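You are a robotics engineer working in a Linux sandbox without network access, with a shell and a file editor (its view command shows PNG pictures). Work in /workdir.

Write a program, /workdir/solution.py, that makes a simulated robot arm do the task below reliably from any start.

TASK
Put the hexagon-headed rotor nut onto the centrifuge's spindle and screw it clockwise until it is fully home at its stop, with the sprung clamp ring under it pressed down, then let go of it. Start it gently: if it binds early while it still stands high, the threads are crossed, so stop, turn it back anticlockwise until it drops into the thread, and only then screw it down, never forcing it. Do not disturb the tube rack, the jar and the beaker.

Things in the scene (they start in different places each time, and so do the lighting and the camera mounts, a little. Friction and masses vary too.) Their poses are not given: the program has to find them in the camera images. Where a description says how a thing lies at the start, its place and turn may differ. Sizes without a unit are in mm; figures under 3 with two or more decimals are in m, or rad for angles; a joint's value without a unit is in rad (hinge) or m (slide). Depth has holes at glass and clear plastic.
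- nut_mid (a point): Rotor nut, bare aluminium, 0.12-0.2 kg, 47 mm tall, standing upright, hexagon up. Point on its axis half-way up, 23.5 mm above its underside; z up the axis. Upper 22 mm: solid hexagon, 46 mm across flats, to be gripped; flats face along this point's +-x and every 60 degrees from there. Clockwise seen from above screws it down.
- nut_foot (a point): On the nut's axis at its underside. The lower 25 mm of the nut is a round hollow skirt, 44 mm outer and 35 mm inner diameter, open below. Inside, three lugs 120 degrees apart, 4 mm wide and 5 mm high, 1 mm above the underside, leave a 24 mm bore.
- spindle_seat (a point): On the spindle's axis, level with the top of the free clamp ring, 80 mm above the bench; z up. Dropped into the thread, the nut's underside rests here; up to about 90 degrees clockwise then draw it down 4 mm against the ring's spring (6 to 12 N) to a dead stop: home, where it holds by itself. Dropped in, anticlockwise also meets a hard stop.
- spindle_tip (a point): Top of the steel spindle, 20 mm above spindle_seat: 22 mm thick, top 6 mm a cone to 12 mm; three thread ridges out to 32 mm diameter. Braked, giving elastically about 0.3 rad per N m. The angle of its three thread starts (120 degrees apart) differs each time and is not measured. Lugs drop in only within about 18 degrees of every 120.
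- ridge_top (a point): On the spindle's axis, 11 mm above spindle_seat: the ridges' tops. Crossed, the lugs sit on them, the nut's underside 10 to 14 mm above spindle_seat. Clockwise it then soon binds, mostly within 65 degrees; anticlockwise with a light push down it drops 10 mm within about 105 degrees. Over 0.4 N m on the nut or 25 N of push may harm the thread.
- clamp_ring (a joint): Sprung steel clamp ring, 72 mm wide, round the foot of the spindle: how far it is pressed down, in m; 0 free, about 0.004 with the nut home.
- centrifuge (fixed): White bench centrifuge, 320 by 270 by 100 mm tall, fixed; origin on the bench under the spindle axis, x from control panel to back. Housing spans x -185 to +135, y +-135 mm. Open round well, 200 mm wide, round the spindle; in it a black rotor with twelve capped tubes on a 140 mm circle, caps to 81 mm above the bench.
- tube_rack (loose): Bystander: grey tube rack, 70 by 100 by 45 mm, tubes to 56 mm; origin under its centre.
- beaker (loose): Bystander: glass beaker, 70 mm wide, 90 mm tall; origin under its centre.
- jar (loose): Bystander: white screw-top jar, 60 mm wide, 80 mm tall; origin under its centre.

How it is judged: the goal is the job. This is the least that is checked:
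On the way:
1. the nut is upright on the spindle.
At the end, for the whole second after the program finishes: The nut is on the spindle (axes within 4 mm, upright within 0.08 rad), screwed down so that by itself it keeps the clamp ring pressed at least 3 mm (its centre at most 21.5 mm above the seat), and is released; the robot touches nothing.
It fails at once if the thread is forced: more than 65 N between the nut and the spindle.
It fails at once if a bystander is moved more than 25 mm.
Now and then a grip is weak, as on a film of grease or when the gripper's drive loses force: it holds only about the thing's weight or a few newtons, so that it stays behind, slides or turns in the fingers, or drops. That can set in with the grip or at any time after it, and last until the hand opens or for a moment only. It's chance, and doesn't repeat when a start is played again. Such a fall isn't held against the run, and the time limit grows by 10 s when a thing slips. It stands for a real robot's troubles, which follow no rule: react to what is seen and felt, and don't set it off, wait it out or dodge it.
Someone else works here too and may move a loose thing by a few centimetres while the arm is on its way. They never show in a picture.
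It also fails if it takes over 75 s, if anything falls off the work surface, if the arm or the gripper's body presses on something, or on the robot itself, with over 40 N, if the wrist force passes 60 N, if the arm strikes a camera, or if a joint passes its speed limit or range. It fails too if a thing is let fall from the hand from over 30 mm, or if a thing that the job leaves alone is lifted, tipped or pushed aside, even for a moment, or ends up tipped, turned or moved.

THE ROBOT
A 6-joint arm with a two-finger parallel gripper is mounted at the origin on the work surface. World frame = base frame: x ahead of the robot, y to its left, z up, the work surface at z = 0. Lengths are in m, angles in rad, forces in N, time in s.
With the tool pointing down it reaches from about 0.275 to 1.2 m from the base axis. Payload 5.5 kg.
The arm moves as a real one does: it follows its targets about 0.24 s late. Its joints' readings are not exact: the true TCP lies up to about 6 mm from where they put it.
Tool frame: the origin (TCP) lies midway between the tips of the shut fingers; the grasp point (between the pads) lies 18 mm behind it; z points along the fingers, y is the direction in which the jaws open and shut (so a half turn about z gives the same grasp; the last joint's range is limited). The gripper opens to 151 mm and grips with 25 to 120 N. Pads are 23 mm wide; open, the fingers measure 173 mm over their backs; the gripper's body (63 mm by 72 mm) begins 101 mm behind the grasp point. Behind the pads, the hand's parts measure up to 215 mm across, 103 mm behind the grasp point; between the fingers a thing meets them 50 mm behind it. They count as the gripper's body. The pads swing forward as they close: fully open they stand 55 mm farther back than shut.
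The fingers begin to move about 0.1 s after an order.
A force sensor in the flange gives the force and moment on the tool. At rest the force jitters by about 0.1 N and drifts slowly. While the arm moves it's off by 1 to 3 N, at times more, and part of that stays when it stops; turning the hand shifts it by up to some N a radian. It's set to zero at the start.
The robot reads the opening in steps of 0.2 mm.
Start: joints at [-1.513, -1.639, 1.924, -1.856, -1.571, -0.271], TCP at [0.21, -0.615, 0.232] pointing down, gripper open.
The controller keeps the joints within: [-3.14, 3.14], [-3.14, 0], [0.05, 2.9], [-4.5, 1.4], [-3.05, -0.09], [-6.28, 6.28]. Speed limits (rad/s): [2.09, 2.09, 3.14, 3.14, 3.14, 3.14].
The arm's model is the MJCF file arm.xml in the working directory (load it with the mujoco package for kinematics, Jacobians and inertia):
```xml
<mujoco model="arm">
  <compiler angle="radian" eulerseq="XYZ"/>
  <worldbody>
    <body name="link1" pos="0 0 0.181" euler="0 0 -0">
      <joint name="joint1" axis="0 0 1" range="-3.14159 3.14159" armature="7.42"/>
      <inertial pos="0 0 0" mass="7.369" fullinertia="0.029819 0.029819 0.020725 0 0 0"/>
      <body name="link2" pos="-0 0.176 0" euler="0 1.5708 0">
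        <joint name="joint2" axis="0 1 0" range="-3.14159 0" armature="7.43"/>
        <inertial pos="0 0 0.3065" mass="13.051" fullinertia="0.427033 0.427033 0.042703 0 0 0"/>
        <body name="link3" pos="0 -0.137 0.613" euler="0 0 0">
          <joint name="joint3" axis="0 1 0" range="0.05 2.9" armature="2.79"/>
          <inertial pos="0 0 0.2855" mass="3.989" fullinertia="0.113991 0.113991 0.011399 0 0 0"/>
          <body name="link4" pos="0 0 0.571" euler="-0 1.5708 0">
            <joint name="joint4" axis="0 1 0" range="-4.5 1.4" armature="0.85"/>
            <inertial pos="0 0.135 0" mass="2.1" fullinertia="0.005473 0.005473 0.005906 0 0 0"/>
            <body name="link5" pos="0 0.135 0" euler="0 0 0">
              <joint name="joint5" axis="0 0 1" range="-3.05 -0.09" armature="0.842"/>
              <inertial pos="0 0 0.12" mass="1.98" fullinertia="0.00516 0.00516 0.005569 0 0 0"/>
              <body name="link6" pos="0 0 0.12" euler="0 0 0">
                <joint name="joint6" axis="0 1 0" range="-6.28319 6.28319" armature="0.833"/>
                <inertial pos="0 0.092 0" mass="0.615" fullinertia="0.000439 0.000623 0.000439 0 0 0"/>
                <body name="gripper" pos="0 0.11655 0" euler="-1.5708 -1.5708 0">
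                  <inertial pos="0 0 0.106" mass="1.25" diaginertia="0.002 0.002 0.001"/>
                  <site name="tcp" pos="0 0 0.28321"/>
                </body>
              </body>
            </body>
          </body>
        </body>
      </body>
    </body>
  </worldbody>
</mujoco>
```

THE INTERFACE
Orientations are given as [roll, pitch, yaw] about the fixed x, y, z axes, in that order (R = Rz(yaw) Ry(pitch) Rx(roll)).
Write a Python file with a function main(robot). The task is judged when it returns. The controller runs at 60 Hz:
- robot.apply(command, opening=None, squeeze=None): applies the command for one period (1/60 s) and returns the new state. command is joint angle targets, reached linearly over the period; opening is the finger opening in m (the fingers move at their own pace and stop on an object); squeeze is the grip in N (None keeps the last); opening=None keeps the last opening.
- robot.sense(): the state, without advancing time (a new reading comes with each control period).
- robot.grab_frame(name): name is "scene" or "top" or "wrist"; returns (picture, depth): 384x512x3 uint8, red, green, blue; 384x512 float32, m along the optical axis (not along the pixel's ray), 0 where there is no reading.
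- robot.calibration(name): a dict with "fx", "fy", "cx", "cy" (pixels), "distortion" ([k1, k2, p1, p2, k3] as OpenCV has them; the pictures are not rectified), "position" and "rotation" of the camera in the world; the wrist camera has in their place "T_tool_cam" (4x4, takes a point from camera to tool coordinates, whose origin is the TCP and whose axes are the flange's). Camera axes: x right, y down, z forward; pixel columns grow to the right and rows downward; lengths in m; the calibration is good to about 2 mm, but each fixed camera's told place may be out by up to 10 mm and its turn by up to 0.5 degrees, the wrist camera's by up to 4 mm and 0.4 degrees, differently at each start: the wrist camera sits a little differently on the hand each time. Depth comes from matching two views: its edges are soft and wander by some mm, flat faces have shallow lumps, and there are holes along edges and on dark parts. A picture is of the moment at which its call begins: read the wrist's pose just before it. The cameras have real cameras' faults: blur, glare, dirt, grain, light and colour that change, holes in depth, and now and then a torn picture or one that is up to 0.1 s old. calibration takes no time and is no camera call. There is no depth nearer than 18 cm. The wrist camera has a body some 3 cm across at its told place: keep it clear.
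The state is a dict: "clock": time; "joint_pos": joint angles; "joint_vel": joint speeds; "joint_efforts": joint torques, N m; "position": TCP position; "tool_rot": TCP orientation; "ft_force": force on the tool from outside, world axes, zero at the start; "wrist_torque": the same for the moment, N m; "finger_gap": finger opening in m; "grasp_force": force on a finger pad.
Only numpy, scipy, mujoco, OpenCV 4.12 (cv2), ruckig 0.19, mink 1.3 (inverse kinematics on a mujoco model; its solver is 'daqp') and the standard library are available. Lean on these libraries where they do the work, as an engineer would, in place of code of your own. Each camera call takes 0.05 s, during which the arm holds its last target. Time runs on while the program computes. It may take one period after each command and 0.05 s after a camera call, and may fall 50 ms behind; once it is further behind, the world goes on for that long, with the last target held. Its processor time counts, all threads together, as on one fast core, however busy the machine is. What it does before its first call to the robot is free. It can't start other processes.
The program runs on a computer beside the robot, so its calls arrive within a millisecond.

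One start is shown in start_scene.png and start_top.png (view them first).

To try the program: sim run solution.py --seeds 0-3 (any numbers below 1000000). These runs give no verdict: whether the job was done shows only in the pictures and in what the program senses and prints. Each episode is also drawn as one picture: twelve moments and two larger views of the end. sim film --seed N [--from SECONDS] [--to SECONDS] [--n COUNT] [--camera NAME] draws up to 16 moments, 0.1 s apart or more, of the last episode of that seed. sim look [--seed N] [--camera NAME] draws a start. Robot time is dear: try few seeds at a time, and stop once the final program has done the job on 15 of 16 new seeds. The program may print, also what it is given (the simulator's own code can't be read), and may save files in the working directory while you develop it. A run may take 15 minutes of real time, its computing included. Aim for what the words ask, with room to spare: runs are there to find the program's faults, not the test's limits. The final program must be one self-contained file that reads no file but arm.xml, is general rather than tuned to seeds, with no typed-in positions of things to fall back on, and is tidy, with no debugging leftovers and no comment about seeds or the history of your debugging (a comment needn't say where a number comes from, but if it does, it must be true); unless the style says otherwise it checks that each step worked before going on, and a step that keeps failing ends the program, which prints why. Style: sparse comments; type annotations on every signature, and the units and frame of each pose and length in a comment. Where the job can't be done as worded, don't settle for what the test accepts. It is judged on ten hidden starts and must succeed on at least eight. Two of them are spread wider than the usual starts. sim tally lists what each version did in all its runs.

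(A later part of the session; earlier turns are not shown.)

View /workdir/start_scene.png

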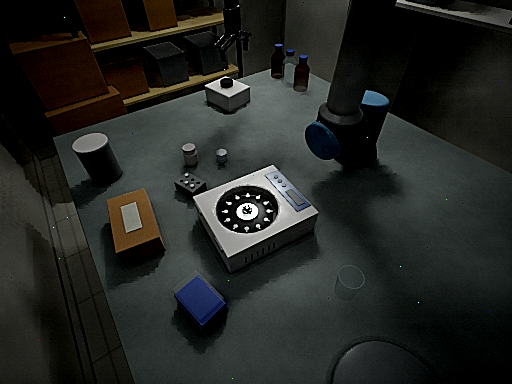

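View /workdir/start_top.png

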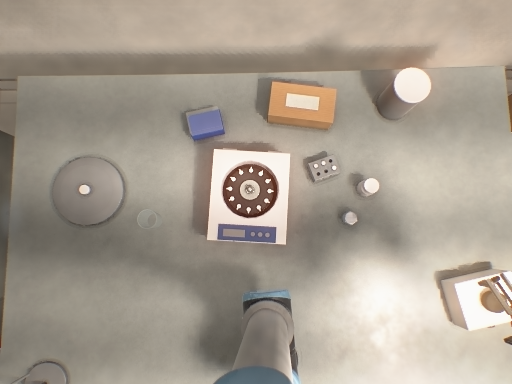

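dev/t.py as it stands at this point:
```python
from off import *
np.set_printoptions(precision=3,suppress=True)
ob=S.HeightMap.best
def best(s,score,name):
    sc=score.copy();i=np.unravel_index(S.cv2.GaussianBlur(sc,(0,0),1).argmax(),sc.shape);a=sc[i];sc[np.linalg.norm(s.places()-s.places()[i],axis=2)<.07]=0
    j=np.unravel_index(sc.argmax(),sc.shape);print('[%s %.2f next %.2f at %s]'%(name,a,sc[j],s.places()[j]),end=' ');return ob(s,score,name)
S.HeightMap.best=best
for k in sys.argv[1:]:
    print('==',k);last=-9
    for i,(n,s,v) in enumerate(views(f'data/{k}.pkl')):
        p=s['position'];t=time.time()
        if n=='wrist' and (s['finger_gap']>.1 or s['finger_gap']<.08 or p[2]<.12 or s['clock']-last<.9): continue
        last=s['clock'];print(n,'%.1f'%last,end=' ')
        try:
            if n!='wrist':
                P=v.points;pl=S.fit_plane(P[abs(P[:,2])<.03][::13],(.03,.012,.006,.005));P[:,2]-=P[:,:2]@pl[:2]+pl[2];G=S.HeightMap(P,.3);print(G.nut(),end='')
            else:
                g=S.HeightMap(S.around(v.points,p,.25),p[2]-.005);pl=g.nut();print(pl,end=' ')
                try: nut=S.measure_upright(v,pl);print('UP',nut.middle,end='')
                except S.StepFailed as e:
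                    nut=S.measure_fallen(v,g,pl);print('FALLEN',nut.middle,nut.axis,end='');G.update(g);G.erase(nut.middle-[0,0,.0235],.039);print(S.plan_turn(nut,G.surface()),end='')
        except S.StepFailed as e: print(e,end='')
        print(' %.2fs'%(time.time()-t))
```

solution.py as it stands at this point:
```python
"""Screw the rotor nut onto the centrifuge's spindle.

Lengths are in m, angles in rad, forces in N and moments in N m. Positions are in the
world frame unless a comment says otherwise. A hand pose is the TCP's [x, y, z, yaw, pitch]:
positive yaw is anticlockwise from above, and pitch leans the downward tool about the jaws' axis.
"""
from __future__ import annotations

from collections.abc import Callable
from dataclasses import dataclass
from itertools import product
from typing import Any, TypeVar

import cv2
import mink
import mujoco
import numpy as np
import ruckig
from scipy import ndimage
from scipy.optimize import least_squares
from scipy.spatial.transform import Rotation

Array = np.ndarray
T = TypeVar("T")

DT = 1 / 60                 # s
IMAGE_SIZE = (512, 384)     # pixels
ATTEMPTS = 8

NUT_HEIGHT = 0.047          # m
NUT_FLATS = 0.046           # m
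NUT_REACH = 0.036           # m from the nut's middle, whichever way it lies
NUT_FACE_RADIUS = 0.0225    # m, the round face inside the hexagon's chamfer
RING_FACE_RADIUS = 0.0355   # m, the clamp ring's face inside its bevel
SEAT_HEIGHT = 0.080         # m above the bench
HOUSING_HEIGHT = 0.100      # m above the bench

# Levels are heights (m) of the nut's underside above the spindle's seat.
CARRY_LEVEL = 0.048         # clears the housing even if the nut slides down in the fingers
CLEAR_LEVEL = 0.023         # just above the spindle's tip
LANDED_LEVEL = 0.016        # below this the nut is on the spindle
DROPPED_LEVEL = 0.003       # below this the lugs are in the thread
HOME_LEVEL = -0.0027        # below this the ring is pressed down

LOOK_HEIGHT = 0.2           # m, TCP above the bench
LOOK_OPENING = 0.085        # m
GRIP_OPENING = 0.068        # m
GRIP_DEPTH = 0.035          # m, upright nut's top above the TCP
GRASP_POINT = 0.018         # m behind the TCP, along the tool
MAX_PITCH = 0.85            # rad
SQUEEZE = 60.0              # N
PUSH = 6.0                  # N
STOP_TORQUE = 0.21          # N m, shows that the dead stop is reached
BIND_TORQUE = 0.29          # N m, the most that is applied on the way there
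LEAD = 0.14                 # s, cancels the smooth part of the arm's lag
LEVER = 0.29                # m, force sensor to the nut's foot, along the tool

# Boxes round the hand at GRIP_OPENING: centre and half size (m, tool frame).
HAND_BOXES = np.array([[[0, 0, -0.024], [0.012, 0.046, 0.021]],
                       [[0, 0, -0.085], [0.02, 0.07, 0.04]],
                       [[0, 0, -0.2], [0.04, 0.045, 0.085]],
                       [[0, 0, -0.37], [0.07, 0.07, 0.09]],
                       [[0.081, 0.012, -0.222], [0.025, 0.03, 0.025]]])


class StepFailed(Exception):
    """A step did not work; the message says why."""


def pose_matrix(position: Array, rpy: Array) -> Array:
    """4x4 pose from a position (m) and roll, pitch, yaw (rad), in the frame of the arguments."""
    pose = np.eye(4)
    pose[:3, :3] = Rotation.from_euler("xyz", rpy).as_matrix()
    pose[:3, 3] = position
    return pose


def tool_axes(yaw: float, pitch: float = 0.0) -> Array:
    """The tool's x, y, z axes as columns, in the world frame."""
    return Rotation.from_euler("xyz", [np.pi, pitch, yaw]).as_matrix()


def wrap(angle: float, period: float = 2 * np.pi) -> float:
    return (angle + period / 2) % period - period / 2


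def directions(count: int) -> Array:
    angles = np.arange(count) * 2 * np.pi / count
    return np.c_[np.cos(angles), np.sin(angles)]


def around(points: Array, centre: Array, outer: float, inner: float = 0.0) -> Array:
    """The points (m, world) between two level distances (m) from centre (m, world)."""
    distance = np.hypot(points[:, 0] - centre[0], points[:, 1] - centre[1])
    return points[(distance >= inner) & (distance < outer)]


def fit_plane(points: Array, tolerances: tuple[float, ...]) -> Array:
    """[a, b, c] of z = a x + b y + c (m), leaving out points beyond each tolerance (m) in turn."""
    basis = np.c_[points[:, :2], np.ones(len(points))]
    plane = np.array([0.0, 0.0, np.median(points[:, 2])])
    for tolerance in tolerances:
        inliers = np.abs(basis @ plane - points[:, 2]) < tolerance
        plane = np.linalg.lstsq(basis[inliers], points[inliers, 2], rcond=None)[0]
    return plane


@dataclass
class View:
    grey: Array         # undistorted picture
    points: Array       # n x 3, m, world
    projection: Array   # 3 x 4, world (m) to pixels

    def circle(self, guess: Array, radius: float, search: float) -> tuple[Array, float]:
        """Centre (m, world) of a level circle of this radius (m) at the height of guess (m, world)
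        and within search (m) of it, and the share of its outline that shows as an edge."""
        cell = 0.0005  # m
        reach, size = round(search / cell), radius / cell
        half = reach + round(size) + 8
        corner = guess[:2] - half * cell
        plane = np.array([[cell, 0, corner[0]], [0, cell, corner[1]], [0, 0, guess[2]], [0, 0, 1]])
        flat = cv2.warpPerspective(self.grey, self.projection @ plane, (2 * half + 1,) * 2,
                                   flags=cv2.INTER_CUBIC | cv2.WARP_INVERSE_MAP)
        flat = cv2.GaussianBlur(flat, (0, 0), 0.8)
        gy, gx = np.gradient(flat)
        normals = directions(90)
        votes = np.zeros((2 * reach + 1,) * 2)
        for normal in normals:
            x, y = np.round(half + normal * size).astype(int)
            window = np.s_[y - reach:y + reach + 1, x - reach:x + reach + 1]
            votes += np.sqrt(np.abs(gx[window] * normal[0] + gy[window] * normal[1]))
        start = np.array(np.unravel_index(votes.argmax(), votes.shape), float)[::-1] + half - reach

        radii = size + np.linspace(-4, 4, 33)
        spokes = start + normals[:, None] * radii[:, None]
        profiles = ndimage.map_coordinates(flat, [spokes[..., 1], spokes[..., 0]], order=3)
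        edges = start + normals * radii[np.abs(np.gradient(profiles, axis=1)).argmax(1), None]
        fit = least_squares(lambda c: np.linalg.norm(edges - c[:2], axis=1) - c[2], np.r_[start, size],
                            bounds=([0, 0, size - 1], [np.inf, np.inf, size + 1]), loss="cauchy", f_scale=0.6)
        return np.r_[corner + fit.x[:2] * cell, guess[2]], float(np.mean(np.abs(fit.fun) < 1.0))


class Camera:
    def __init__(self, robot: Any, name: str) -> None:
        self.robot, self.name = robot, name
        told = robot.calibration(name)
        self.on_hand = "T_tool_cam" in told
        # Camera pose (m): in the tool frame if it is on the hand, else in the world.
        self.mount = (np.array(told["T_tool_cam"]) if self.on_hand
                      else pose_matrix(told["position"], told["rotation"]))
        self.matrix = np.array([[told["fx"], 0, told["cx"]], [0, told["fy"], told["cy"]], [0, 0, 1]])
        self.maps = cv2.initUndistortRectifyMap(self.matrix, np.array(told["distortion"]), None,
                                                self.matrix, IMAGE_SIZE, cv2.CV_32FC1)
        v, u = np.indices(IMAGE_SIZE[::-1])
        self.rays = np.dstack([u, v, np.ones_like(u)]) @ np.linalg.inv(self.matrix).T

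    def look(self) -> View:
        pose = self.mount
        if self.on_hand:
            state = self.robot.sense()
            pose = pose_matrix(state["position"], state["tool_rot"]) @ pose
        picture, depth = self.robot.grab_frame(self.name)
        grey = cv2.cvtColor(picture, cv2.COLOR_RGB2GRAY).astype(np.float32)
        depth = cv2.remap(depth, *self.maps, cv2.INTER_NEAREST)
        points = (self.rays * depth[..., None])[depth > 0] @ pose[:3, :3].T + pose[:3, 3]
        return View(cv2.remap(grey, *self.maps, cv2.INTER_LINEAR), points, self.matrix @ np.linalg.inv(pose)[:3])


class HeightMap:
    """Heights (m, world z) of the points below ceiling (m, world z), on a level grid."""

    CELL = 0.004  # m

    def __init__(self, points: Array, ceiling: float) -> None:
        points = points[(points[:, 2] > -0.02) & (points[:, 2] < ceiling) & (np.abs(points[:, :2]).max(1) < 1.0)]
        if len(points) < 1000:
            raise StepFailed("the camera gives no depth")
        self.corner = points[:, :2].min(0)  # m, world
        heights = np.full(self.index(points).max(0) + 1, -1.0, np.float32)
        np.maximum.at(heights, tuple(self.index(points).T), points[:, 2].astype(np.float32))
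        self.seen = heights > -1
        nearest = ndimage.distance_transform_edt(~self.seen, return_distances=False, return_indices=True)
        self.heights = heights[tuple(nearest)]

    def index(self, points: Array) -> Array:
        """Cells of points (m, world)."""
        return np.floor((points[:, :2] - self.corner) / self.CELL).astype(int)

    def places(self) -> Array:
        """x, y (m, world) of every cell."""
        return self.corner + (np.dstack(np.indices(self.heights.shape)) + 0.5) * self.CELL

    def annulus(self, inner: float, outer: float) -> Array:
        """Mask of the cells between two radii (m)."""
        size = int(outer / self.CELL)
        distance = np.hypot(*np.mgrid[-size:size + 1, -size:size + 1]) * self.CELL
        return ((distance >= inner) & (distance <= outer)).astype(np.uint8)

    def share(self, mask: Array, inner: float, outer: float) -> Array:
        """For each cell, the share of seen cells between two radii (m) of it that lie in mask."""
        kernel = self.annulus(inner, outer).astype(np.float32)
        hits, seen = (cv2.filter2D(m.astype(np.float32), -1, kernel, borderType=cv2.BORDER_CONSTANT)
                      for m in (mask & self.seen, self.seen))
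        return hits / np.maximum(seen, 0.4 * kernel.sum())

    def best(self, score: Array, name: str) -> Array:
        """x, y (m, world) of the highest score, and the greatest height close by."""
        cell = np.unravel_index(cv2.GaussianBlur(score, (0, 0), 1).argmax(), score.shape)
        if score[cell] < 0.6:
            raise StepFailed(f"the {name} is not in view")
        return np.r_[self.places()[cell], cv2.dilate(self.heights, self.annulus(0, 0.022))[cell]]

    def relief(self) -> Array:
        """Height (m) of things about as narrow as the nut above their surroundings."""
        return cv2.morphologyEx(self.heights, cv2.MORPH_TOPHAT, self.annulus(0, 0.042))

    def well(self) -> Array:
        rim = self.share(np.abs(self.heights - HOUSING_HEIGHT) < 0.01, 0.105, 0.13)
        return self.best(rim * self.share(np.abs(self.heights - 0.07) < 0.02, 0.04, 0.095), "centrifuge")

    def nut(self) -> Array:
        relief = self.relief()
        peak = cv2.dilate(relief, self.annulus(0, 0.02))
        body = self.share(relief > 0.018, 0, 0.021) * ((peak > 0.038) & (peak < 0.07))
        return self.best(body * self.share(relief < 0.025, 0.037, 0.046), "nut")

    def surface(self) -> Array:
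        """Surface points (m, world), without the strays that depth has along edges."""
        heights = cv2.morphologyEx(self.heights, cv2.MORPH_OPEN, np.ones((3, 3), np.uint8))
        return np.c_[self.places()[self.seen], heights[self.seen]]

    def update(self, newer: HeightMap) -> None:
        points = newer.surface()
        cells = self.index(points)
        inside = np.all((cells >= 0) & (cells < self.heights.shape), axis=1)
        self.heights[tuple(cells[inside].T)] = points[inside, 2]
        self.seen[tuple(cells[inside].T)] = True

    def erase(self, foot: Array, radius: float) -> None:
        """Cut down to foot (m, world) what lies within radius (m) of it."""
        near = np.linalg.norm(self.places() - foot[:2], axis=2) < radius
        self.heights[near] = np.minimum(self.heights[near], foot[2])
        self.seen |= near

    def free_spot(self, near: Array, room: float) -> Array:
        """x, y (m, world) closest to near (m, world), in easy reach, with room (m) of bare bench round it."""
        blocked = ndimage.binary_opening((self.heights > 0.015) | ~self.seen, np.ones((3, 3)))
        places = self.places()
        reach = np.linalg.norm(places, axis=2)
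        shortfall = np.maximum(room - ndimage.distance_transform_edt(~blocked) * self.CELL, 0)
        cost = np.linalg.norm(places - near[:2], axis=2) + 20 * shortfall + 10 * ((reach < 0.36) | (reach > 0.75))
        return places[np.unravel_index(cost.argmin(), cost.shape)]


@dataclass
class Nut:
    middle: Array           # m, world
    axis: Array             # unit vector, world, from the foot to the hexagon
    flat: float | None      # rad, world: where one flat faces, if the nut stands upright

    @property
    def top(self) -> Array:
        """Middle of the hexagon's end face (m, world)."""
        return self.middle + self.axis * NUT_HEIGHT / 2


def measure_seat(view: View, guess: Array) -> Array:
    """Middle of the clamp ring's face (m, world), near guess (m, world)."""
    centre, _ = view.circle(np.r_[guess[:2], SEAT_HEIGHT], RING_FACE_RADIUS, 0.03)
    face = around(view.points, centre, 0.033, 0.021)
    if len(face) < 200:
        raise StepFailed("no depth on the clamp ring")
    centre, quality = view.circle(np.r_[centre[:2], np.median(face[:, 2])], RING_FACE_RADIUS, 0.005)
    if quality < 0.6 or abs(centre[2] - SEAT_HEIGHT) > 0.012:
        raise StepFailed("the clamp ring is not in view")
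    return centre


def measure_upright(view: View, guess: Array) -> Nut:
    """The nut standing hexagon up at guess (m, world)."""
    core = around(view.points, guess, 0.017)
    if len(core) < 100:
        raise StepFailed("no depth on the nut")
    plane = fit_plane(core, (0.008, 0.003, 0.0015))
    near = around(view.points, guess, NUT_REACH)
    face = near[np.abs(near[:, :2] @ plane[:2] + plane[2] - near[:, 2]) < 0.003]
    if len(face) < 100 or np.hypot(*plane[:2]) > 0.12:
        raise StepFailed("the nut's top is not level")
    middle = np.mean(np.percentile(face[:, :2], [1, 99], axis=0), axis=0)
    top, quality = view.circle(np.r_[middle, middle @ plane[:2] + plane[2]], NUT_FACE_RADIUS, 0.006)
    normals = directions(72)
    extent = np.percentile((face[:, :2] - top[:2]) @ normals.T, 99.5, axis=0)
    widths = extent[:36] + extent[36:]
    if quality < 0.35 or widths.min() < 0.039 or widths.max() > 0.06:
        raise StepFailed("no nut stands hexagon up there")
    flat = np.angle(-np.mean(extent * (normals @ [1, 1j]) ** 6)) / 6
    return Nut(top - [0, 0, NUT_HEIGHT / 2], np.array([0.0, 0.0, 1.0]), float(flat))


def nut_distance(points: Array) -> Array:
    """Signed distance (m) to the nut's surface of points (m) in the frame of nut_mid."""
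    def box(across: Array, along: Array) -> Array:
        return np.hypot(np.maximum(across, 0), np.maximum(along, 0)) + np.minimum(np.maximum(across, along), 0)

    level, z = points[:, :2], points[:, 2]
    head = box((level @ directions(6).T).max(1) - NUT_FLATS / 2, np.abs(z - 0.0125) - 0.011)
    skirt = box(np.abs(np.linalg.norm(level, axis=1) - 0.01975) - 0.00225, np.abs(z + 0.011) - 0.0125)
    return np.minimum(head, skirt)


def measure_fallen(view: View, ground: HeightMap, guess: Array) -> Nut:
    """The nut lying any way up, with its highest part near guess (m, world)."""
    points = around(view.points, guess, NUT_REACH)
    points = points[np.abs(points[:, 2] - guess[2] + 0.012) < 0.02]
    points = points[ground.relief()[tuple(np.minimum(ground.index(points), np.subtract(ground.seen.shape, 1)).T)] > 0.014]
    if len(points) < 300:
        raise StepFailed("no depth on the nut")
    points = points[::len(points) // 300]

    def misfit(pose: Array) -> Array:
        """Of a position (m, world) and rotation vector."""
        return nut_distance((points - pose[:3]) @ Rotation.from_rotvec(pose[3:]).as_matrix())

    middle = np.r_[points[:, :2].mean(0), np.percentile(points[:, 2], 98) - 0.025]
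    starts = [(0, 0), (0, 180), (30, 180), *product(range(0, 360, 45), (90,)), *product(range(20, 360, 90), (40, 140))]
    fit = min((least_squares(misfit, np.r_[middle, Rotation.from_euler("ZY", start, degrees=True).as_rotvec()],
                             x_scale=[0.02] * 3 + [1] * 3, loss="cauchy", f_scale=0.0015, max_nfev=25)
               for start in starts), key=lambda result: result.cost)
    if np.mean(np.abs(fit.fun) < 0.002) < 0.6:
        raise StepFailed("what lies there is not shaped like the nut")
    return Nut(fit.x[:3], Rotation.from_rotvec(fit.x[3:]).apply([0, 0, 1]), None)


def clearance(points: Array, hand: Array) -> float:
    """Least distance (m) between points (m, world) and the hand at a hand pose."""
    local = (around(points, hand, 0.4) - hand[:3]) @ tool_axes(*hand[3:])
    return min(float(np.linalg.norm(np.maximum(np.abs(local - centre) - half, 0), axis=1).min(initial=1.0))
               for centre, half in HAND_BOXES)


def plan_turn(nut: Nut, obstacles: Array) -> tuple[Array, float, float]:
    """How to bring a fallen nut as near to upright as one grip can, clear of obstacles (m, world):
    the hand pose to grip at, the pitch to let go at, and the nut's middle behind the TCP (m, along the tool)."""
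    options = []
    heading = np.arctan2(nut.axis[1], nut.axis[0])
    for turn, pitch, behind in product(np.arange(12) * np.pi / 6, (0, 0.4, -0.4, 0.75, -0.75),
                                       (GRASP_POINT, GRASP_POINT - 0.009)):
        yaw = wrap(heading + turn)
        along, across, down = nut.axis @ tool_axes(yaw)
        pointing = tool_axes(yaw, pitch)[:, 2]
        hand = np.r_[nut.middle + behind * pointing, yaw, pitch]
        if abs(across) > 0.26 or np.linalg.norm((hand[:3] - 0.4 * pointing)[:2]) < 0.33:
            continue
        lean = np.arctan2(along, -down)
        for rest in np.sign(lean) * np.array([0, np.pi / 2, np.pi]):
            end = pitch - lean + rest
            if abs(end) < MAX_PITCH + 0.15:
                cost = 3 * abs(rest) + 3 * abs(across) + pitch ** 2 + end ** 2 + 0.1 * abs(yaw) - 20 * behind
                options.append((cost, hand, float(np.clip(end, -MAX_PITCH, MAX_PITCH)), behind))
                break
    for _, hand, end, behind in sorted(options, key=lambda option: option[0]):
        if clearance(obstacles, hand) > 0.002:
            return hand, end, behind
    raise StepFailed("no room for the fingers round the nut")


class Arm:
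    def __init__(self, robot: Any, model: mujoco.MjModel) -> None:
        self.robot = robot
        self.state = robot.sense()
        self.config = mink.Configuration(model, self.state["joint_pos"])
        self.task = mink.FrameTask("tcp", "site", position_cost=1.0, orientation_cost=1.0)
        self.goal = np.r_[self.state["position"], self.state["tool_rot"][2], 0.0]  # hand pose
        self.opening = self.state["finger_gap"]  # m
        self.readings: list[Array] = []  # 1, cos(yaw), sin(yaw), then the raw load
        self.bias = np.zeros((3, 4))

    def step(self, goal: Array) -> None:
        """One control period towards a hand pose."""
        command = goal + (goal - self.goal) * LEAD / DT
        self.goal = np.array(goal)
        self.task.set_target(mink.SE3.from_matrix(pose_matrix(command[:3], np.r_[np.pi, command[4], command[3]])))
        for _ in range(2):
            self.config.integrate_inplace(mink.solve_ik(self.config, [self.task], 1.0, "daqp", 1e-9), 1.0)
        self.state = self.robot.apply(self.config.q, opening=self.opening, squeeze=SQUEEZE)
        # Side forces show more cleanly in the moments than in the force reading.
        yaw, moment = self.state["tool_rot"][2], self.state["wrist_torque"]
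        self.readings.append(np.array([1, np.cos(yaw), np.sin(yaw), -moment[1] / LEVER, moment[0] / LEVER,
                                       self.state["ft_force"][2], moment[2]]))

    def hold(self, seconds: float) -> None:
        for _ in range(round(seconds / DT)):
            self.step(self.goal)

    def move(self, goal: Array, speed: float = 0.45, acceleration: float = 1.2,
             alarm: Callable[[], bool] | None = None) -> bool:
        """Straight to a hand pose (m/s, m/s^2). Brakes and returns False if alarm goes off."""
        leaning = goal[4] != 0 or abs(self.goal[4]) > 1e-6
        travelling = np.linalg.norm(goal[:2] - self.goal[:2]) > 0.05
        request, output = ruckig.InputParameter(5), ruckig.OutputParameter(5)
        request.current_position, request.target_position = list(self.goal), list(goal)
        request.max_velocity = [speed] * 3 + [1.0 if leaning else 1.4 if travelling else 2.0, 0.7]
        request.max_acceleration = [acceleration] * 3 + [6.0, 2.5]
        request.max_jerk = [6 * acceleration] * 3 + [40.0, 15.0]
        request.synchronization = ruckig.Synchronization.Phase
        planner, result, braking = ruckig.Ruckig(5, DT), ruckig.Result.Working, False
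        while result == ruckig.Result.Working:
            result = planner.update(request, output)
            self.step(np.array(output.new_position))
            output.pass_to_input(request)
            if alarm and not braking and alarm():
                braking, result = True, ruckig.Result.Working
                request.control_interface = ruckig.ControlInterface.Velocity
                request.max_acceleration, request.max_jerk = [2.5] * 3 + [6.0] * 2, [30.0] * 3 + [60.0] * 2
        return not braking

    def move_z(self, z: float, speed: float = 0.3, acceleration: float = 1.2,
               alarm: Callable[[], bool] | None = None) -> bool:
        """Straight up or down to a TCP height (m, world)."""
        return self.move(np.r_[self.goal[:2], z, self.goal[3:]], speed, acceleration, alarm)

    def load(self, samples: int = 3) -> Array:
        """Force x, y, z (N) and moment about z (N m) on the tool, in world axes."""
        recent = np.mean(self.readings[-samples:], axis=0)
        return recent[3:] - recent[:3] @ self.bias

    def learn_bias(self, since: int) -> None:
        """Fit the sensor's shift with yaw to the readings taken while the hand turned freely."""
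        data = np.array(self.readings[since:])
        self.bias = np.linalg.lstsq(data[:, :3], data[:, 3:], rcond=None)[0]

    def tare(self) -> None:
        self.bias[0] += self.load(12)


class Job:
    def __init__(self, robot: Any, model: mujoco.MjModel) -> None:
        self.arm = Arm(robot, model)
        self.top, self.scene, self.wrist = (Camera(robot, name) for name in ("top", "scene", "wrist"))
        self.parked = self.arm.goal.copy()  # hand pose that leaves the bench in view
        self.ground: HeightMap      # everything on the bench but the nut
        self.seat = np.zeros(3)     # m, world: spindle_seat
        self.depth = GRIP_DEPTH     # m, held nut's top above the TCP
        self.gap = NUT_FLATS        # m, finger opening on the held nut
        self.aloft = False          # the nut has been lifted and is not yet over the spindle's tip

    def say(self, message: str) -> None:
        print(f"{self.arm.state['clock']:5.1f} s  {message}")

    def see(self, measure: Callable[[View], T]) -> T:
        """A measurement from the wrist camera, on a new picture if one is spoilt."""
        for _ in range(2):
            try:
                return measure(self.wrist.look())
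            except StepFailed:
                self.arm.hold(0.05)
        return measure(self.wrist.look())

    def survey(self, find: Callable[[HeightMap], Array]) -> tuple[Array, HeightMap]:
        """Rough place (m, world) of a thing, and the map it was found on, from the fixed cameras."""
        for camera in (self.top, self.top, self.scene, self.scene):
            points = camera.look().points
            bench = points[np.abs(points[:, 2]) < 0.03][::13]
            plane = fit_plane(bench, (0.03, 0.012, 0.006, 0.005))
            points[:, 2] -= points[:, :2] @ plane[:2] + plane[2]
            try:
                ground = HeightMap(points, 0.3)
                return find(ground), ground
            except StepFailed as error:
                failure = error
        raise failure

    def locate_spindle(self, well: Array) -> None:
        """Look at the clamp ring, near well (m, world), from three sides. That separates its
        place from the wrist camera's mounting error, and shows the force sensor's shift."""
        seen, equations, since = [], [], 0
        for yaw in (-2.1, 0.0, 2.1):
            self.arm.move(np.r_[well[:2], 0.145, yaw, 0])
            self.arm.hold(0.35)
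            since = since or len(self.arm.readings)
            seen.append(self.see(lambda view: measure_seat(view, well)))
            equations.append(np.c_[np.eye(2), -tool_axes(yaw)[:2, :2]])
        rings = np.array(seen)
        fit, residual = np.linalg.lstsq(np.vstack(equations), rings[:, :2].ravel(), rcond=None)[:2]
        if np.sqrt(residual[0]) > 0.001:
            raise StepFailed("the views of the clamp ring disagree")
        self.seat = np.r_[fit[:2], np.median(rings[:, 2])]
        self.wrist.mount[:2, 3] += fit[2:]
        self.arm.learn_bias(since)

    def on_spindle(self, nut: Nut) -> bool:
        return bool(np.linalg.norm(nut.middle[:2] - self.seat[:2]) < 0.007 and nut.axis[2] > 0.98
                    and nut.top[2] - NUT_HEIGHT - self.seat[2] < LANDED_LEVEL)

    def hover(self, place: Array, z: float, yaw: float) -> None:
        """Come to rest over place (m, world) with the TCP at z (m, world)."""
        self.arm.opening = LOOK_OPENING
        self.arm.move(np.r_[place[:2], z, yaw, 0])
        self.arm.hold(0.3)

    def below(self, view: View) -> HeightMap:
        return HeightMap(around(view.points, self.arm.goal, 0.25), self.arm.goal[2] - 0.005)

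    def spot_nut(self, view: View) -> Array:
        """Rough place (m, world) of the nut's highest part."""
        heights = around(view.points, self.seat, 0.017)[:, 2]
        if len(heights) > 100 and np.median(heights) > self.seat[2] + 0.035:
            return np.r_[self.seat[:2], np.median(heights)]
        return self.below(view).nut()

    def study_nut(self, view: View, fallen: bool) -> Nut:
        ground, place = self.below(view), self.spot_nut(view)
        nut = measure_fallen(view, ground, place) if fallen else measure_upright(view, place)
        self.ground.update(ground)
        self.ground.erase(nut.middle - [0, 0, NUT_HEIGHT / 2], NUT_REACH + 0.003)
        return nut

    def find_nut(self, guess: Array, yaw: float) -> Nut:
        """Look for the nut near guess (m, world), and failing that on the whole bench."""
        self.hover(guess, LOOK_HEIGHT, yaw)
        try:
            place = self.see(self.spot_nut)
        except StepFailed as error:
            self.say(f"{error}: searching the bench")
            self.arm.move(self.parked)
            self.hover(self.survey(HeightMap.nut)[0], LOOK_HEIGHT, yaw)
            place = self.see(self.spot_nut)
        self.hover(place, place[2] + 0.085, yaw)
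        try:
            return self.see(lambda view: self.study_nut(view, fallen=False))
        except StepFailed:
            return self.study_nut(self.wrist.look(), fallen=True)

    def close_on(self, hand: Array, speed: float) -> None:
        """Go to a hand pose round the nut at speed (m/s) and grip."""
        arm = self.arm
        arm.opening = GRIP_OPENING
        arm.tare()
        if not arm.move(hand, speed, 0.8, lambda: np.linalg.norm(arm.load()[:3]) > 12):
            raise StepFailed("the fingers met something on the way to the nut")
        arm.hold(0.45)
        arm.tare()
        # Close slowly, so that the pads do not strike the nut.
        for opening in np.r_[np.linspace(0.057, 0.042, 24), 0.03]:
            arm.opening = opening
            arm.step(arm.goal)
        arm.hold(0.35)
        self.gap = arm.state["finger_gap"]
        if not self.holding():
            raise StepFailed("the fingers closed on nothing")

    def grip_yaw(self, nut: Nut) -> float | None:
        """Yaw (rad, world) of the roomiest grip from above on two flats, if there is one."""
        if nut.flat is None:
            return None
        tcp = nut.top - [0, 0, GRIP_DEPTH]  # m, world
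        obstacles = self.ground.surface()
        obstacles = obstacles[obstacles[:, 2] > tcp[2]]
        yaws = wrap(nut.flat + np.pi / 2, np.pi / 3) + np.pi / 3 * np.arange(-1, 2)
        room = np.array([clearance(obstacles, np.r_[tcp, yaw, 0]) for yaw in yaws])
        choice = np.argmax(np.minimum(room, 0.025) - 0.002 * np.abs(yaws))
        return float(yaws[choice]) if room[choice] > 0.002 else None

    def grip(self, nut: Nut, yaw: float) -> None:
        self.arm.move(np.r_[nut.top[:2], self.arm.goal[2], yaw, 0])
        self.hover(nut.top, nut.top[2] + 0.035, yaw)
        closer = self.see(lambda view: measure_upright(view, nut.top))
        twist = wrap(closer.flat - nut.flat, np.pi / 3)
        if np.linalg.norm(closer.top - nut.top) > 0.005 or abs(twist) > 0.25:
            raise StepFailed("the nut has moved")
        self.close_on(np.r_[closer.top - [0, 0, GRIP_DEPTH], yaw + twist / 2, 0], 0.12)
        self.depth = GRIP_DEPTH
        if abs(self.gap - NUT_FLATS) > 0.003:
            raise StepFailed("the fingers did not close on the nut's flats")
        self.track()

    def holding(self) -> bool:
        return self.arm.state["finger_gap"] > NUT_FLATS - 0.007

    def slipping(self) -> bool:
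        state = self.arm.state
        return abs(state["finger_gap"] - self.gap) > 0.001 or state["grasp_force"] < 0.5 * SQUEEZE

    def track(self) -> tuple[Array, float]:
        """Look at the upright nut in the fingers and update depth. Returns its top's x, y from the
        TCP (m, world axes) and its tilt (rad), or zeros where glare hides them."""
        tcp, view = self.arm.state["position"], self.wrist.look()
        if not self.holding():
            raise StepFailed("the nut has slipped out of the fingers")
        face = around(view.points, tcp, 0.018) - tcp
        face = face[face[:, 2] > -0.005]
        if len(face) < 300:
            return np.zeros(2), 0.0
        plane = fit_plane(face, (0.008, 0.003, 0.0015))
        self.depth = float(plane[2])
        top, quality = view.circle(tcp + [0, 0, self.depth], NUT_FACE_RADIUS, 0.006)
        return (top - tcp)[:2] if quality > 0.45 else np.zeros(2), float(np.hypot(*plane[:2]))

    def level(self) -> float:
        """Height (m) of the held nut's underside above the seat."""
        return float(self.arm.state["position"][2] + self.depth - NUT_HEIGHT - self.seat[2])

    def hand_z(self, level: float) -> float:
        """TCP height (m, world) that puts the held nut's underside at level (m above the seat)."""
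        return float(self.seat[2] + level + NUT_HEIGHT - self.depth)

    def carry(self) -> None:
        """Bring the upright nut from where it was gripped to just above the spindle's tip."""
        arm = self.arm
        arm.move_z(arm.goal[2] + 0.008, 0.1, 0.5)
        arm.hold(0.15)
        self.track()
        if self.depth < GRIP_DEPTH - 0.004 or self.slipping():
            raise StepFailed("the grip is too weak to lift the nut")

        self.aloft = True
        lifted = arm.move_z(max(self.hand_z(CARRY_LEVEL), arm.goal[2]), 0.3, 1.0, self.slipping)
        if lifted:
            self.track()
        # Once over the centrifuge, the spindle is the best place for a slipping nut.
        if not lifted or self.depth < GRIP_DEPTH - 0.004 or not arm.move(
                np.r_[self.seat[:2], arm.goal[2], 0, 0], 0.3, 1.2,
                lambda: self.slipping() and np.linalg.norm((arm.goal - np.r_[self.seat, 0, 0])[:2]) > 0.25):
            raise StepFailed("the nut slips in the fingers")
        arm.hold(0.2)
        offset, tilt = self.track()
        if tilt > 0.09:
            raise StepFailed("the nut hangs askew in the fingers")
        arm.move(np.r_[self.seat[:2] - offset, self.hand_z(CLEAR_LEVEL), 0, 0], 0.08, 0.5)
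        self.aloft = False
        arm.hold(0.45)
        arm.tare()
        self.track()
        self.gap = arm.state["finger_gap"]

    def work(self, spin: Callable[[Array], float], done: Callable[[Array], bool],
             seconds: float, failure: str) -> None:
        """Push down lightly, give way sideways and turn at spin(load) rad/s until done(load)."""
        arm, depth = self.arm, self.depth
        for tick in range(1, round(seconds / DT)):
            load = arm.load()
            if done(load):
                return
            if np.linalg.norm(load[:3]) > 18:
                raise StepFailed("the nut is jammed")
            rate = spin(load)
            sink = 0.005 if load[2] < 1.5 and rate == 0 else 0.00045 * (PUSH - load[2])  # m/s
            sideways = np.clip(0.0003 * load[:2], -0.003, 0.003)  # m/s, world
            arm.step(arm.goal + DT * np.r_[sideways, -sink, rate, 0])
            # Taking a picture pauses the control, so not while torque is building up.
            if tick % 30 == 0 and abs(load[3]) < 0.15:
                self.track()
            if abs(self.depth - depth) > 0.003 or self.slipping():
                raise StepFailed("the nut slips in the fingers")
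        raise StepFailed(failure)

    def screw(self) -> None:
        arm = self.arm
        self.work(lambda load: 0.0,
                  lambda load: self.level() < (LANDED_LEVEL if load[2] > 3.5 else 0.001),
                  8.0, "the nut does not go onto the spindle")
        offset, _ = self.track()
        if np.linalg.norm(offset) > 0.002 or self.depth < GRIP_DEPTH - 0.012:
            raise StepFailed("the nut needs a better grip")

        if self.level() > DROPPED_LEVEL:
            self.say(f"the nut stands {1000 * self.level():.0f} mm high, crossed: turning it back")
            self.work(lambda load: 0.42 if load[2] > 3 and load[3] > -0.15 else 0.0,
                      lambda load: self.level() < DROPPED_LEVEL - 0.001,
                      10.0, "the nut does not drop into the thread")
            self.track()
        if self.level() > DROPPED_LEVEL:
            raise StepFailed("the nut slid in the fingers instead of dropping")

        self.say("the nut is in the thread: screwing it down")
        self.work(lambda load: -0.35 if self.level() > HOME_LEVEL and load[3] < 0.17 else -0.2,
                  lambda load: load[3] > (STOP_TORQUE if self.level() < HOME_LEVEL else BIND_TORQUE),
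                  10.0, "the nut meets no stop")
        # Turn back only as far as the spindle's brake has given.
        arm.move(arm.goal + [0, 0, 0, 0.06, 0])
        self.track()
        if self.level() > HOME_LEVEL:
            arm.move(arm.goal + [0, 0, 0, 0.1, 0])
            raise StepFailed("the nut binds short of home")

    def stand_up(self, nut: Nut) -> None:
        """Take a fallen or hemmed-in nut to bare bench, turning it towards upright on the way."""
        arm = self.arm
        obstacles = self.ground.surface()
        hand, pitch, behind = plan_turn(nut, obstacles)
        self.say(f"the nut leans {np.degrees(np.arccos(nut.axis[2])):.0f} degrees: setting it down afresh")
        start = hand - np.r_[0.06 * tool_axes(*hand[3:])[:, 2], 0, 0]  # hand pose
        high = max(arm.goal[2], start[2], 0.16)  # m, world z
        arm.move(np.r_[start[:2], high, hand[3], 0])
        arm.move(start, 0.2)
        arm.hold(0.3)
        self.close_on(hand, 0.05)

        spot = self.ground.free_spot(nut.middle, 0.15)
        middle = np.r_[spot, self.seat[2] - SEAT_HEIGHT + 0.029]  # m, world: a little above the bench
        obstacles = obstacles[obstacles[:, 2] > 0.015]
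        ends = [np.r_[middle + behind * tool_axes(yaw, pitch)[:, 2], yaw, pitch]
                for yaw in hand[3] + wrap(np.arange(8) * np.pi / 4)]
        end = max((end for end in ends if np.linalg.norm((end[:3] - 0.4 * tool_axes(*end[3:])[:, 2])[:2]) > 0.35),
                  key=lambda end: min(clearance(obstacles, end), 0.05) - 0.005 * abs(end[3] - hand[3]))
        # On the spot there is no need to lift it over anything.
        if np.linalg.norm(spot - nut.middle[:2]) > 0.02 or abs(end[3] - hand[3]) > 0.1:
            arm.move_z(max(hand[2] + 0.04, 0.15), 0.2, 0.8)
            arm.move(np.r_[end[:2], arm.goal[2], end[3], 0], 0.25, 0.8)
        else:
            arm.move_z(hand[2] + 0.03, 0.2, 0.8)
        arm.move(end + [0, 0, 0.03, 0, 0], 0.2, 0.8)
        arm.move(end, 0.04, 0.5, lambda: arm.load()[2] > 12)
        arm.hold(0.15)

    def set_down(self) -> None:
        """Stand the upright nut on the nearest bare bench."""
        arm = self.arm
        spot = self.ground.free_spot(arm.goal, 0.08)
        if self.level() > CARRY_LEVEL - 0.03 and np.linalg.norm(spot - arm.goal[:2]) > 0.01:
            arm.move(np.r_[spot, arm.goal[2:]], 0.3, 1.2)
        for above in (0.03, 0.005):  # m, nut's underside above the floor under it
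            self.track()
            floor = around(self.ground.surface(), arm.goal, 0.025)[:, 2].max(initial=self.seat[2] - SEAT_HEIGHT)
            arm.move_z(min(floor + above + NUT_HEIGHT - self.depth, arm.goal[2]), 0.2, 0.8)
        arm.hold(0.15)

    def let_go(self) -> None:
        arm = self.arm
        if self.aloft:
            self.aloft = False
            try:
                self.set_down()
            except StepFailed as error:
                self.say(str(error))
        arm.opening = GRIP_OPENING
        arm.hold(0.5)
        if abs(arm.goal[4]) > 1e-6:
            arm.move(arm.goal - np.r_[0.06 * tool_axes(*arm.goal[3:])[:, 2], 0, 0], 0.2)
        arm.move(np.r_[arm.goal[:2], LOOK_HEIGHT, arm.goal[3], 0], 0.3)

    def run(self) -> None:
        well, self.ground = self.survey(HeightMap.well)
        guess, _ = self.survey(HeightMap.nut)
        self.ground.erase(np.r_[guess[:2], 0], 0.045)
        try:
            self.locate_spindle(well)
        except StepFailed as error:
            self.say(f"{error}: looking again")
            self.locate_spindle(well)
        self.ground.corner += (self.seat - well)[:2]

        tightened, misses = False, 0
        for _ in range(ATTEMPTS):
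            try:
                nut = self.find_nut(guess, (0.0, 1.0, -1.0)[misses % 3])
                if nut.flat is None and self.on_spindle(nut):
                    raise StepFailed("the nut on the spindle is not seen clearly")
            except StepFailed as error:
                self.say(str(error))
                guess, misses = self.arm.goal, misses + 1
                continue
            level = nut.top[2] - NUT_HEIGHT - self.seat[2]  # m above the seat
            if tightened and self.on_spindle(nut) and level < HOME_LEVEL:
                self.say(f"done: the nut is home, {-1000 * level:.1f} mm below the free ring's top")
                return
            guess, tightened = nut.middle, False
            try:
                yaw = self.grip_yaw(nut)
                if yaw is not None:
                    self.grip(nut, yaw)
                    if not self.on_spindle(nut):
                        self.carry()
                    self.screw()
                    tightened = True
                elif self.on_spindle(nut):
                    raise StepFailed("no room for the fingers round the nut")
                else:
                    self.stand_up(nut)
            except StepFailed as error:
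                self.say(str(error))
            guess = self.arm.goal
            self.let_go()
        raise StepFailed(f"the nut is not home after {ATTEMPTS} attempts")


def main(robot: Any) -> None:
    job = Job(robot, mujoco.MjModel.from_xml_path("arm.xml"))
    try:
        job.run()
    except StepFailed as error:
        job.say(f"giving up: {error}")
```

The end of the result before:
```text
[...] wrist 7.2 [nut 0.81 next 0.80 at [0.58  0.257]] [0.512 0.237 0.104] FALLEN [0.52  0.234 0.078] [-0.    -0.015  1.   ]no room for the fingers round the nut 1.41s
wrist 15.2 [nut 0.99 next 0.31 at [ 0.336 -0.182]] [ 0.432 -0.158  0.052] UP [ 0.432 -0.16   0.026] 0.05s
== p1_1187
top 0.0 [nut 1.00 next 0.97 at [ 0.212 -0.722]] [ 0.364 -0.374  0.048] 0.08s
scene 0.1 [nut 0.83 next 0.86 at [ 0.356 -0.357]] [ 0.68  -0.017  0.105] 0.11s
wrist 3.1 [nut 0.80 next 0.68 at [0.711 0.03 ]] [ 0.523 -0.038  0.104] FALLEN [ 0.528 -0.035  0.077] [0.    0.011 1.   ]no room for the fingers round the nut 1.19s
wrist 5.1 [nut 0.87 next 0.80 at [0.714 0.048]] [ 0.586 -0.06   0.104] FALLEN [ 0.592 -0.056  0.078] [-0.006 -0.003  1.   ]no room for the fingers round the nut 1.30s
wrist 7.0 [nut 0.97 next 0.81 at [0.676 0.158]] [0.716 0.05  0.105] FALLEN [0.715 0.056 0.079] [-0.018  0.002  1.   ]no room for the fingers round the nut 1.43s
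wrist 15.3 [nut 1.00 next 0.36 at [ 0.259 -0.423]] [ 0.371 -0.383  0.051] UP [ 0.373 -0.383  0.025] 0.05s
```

```bash
cd /workdir; python - <<'E'
s=open('solution.py').read()
a=s.index('    def nut(self) -> Array:');b=s.index('    def surface(self)')
s=s[:a]+'''    def nut(self, spindle: Array | None = None) -> Array:
        """On the bench or, if the spindle's place (m, world) is given, also on the centrifuge."""
        peak = cv2.dilate(self.heights, self.annulus(0, 0.016))
        body = (self.heights > 0.02) & (self.heights < 0.066)
        score = self.share(body, 0, 0.021) * self.share(~body, 0.037, 0.046) * ((peak > 0.04) & (peak < 0.066))
        if spindle is not None:
            body = ndimage.binary_fill_holes((self.heights > 0.108) & (self.heights < 0.17))
            near = np.linalg.norm(self.places() - spindle[:2], axis=2) < 0.23
            score += self.share(body, 0, 0.018) * self.share(~body, 0.037, 0.046) * (near & (peak > 0.114))
        return self.best(score, "nut")

'''+s[b:]
s=s.replace("return self.below(view).nut()","return self.below(view).nut(self.seat)").replace("self.hover(self.survey(HeightMap.nut)[0], LOOK_HEIGHT, yaw)","self.hover(self.survey(lambda bench: bench.nut(self.seat))[0], LOOK_HEIGHT, yaw)")
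open('solution.py','w').write(s)
E
sed -i 's/G=S.HeightMap(P,.3);print(G.nut(),/G=S.HeightMap(P,.3);W=G.well();print(G.nut(W),/; s/pl=g.nut()/pl=g.nut(W)/; s/^def best(s,score,name):/def best(s,score,name):\n    if name!="nut": return ob(s,score,name)/' dev/t.py; python dev/t.py a_6830 a_0591 a_2129 a_6108 p1_1827 p1_1187
```

```text
== a_6830
top 0.0 [nut 1.00 next 0.61 at [ 0.723 -0.259]] [ 0.335 -0.271  0.053] 0.15s
top 0.1 [nut 1.00 next 0.74 at [0.838 0.165]] [ 0.338 -0.271  0.052] 0.15s
wrist 8.4 [nut 1.00 next 0.31 at [ 0.374 -0.355]] [ 0.326 -0.239  0.053] UP [ 0.327 -0.239  0.027] 0.05s
wrist 15.2 [nut 1.00 next 0.25 at [ 0.248 -0.32 ]] [ 0.324 -0.236  0.053] UP [ 0.328 -0.239  0.027] 0.05s
wrist 23.2 [nut 0.82 next 0.90 at [0.458 0.03 ]] [ 0.43  -0.074  0.049] FALLEN [ 0.42  -0.076  0.025] [-0.604 -0.797 -0.007](array([ 0.427, -0.067,  0.012,  0.922, -0.75 ]), 0.827954211113999, 0.018) 0.65s
top 25.4 [nut 0.98 next 0.61 at [ 0.716 -0.259]] [ 0.42  -0.087  0.048] 0.15s
wrist 27.5 [nut 1.00 next 0.35 at [ 0.37 -0.16]] [ 0.418 -0.076  0.051] FALLEN [ 0.42  -0.076  0.026] [-0.623 -0.782 -0.023](array([ 0.428, -0.067,  0.012,  0.898, -0.75 ]), 0.8440915600833787, 0.018) 0.48s
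wrist 28.4 [nut 1.00 next 0.28 at [0.368 0.007]] [ 0.416 -0.077  0.052] FALLEN [ 0.421 -0.076  0.026] [-0.601 -0.8    0.004](array([ 0.428, -0.066,  0.012,  0.927, -0.75 ]), 0.8165428026169557, 0.018) 0.44s
wrist 29.7 [nut 1.00 next 0.30 at [0.41  0.147]] [ 0.418 -0.077  0.051] FALLEN [ 0.42  -0.076  0.025] [-0.622 -0.783 -0.016](array([ 0.428, -0.067,  0.012,  0.899, -0.75 ]), 0.837069753310637, 0.018) 0.43s
wrist 30.6 [nut 1.00 next 0.28 at [ 0.354 -0.177]] [ 0.418 -0.077  0.051] FALLEN [ 0.42  -0.076  0.026] [-0.625 -0.781 -0.01 ](array([ 0.428, -0.067,  0.012,  0.896, -0.75 ]), 0.8306085711385862, 0.018) 0.39s
wrist 34.6 [nut 1.00 next 0.41 at [ 0.455 -0.175]] [ 0.415 -0.079  0.051] FALLEN [ 0.419 -0.076  0.025] [-0.622 -0.783 -0.017](array([ 0.426, -0.067,  0.012,  0.899, -0.75 ]), 0.8375490508989969, 0.018) 0.43s
== a_0591
top 0.0 [nut 1.00 next 0.71 at [0.827 0.191]] [ 0.399 -0.317  0.051] 0.13s
top 0.1 [nut 1.00 next 0.64 at [0.811 0.246]] [ 0.399 -0.318  0.053] 0.13s
wrist 8.8 [nut 1.00 next 0.28 at [ 0.292 -0.317]] [ 0.404 -0.317  0.051] UP [ 0.408 -0.317  0.024] 0.04s
wrist 18.5 [nut 0.99 next 0.35 at [0.499 0.06 ]] [0.579 0.164 0.132] FALLEN [0.577 0.167 0.102] [-0.174  0.28  -0.944](array([ 0.584,  0.156,  0.089, -1.015, -0.75 ]), 0.4851498082181456, 0.018) 0.46s
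top 21.1 [nut 0.74 next 0.81 at [ 0.598 -0.459]] [0.814 0.253 0.052] 0.14s
wrist 23.7 [nut 1.00 next 0.61 at [0.445 0.179]] [0.581 0.163 0.132] FALLEN [0.577 0.166 0.102] [-0.175  0.308 -0.935](array([ 0.581,  0.16 ,  0.085, -1.054, -0.4  ]), 0.808953124186504, 0.018) 0.49s
== a_2129
top 0.0 [nut 1.00 next 0.68 at [0.829 0.213]] [ 0.573 -0.183  0.053] 0.15s
top 0.1 [nut 1.00 next 0.81 at [0.833 0.196]] [ 0.577 -0.184  0.054] 0.15s
wrist 7.7 [nut 1.00 next 0.60 at [ 0.679 -0.255]] [ 0.579 -0.183  0.051] UP [ 0.58  -0.179  0.025] 0.04s
wrist 16.5 [nut 0.98 next 0.51 at [ 0.69  -0.163]] [ 0.642 -0.071  0.16 ] FALLEN [ 0.644 -0.047  0.116] [0.073 0.889 0.452](array([ 0.644, -0.054,  0.1  ,  1.489,  0.4  ]), -0.7015486207597658, 0.018) 0.52s
top 18.8 [nut 1.00 next 0.79 at [0.832 0.195]] [ 0.632 -0.069  0.137] 0.15s
wrist 21.4 [nut 1.00 next 0.64 at [0.849 0.166]] [ 0.641 -0.07   0.136] FALLEN [ 0.641 -0.065  0.106] [-0.151 -0.883 -0.445](array([ 0.641, -0.069,  0.098,  1.401,  0.4  ]), 0.85, 0.009) 0.66s
== a_6108
top 0.0 [nut 1.00 next 0.60 at [ 0.691 -0.285]] [ 0.395 -0.305  0.053] 0.14s
top 0.1 [nut 1.00 next 0.64 at [0.834 0.171]] [ 0.398 -0.309  0.054] 0.14s
wrist 8.7 [nut 1.00 next 0.29 at [ 0.286 -0.31 ]] [ 0.394 -0.302  0.055] UP [ 0.396 -0.299  0.029] 0.05s
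wrist 25.3 [nut 1.00 next 0.45 at [ 0.688 -0.014]] [0.56  0.182 0.135] UP [0.562 0.182 0.109] 0.05s
wrist 27.0 [nut 1.00 next 0.42 at [0.601 0.014]] [0.561 0.182 0.134] UP [0.563 0.181 0.109] 0.04s
wrist 37.8 [nut 1.00 next 0.33 at [0.602 0.017]] [0.562 0.181 0.131] UP [0.562 0.181 0.105] 0.05s
== p1_1827
top 0.0 [nut 1.00 next 0.65 at [0.819 0.246]] [ 0.423 -0.146  0.053] 0.15s
scene 0.1 [nut 0.90 next 0.69 at [ 0.662 -0.17 ]] [ 0.434 -0.166  0.052] 0.20s
wrist 3.4 [nut 0.38 next 0.45 at [0.37  0.119]] the nut is not in view 0.03s
wrist 5.3 [nut 0.49 next 0.37 at [0.72  0.008]] the nut is not in view 0.03s
wrist 7.2 [nut 0.46 next 0.36 at [0.492 0.097]] the nut is not in view 0.03s
wrist 15.2 [nut 1.00 next 0.42 at [ 0.436 -0.026]] [ 0.428 -0.158  0.052] UP [ 0.432 -0.16   0.026] 0.04s
== p1_1187
top 0.0 [nut 1.00 next 0.63 at [ 0.68  -0.234]] [ 0.364 -0.37   0.048] 0.16s
scene 0.1 [nut 0.83 next 0.75 at [0.872 0.279]] [ 0.36  -0.357  0.051] 0.19s
wrist 3.1 [nut 0.31 next 0.34 at [ 0.563 -0.094]] the nut is not in view 0.02s
wrist 5.1 [nut 0.66 next 0.49 at [ 0.558 -0.108]] [ 0.666 -0.152  0.06 ] what lies there is not shaped like the nut 0.43s
wrist 7.0 [nut 0.33 next 0.31 at [0.796 0.126]] the nut is not in view 0.03s
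wrist 15.3 [nut 1.00 next 0.34 at [ 0.255 -0.423]] [ 0.371 -0.383  0.051] UP [ 0.373 -0.383  0.025] 0.05s
```

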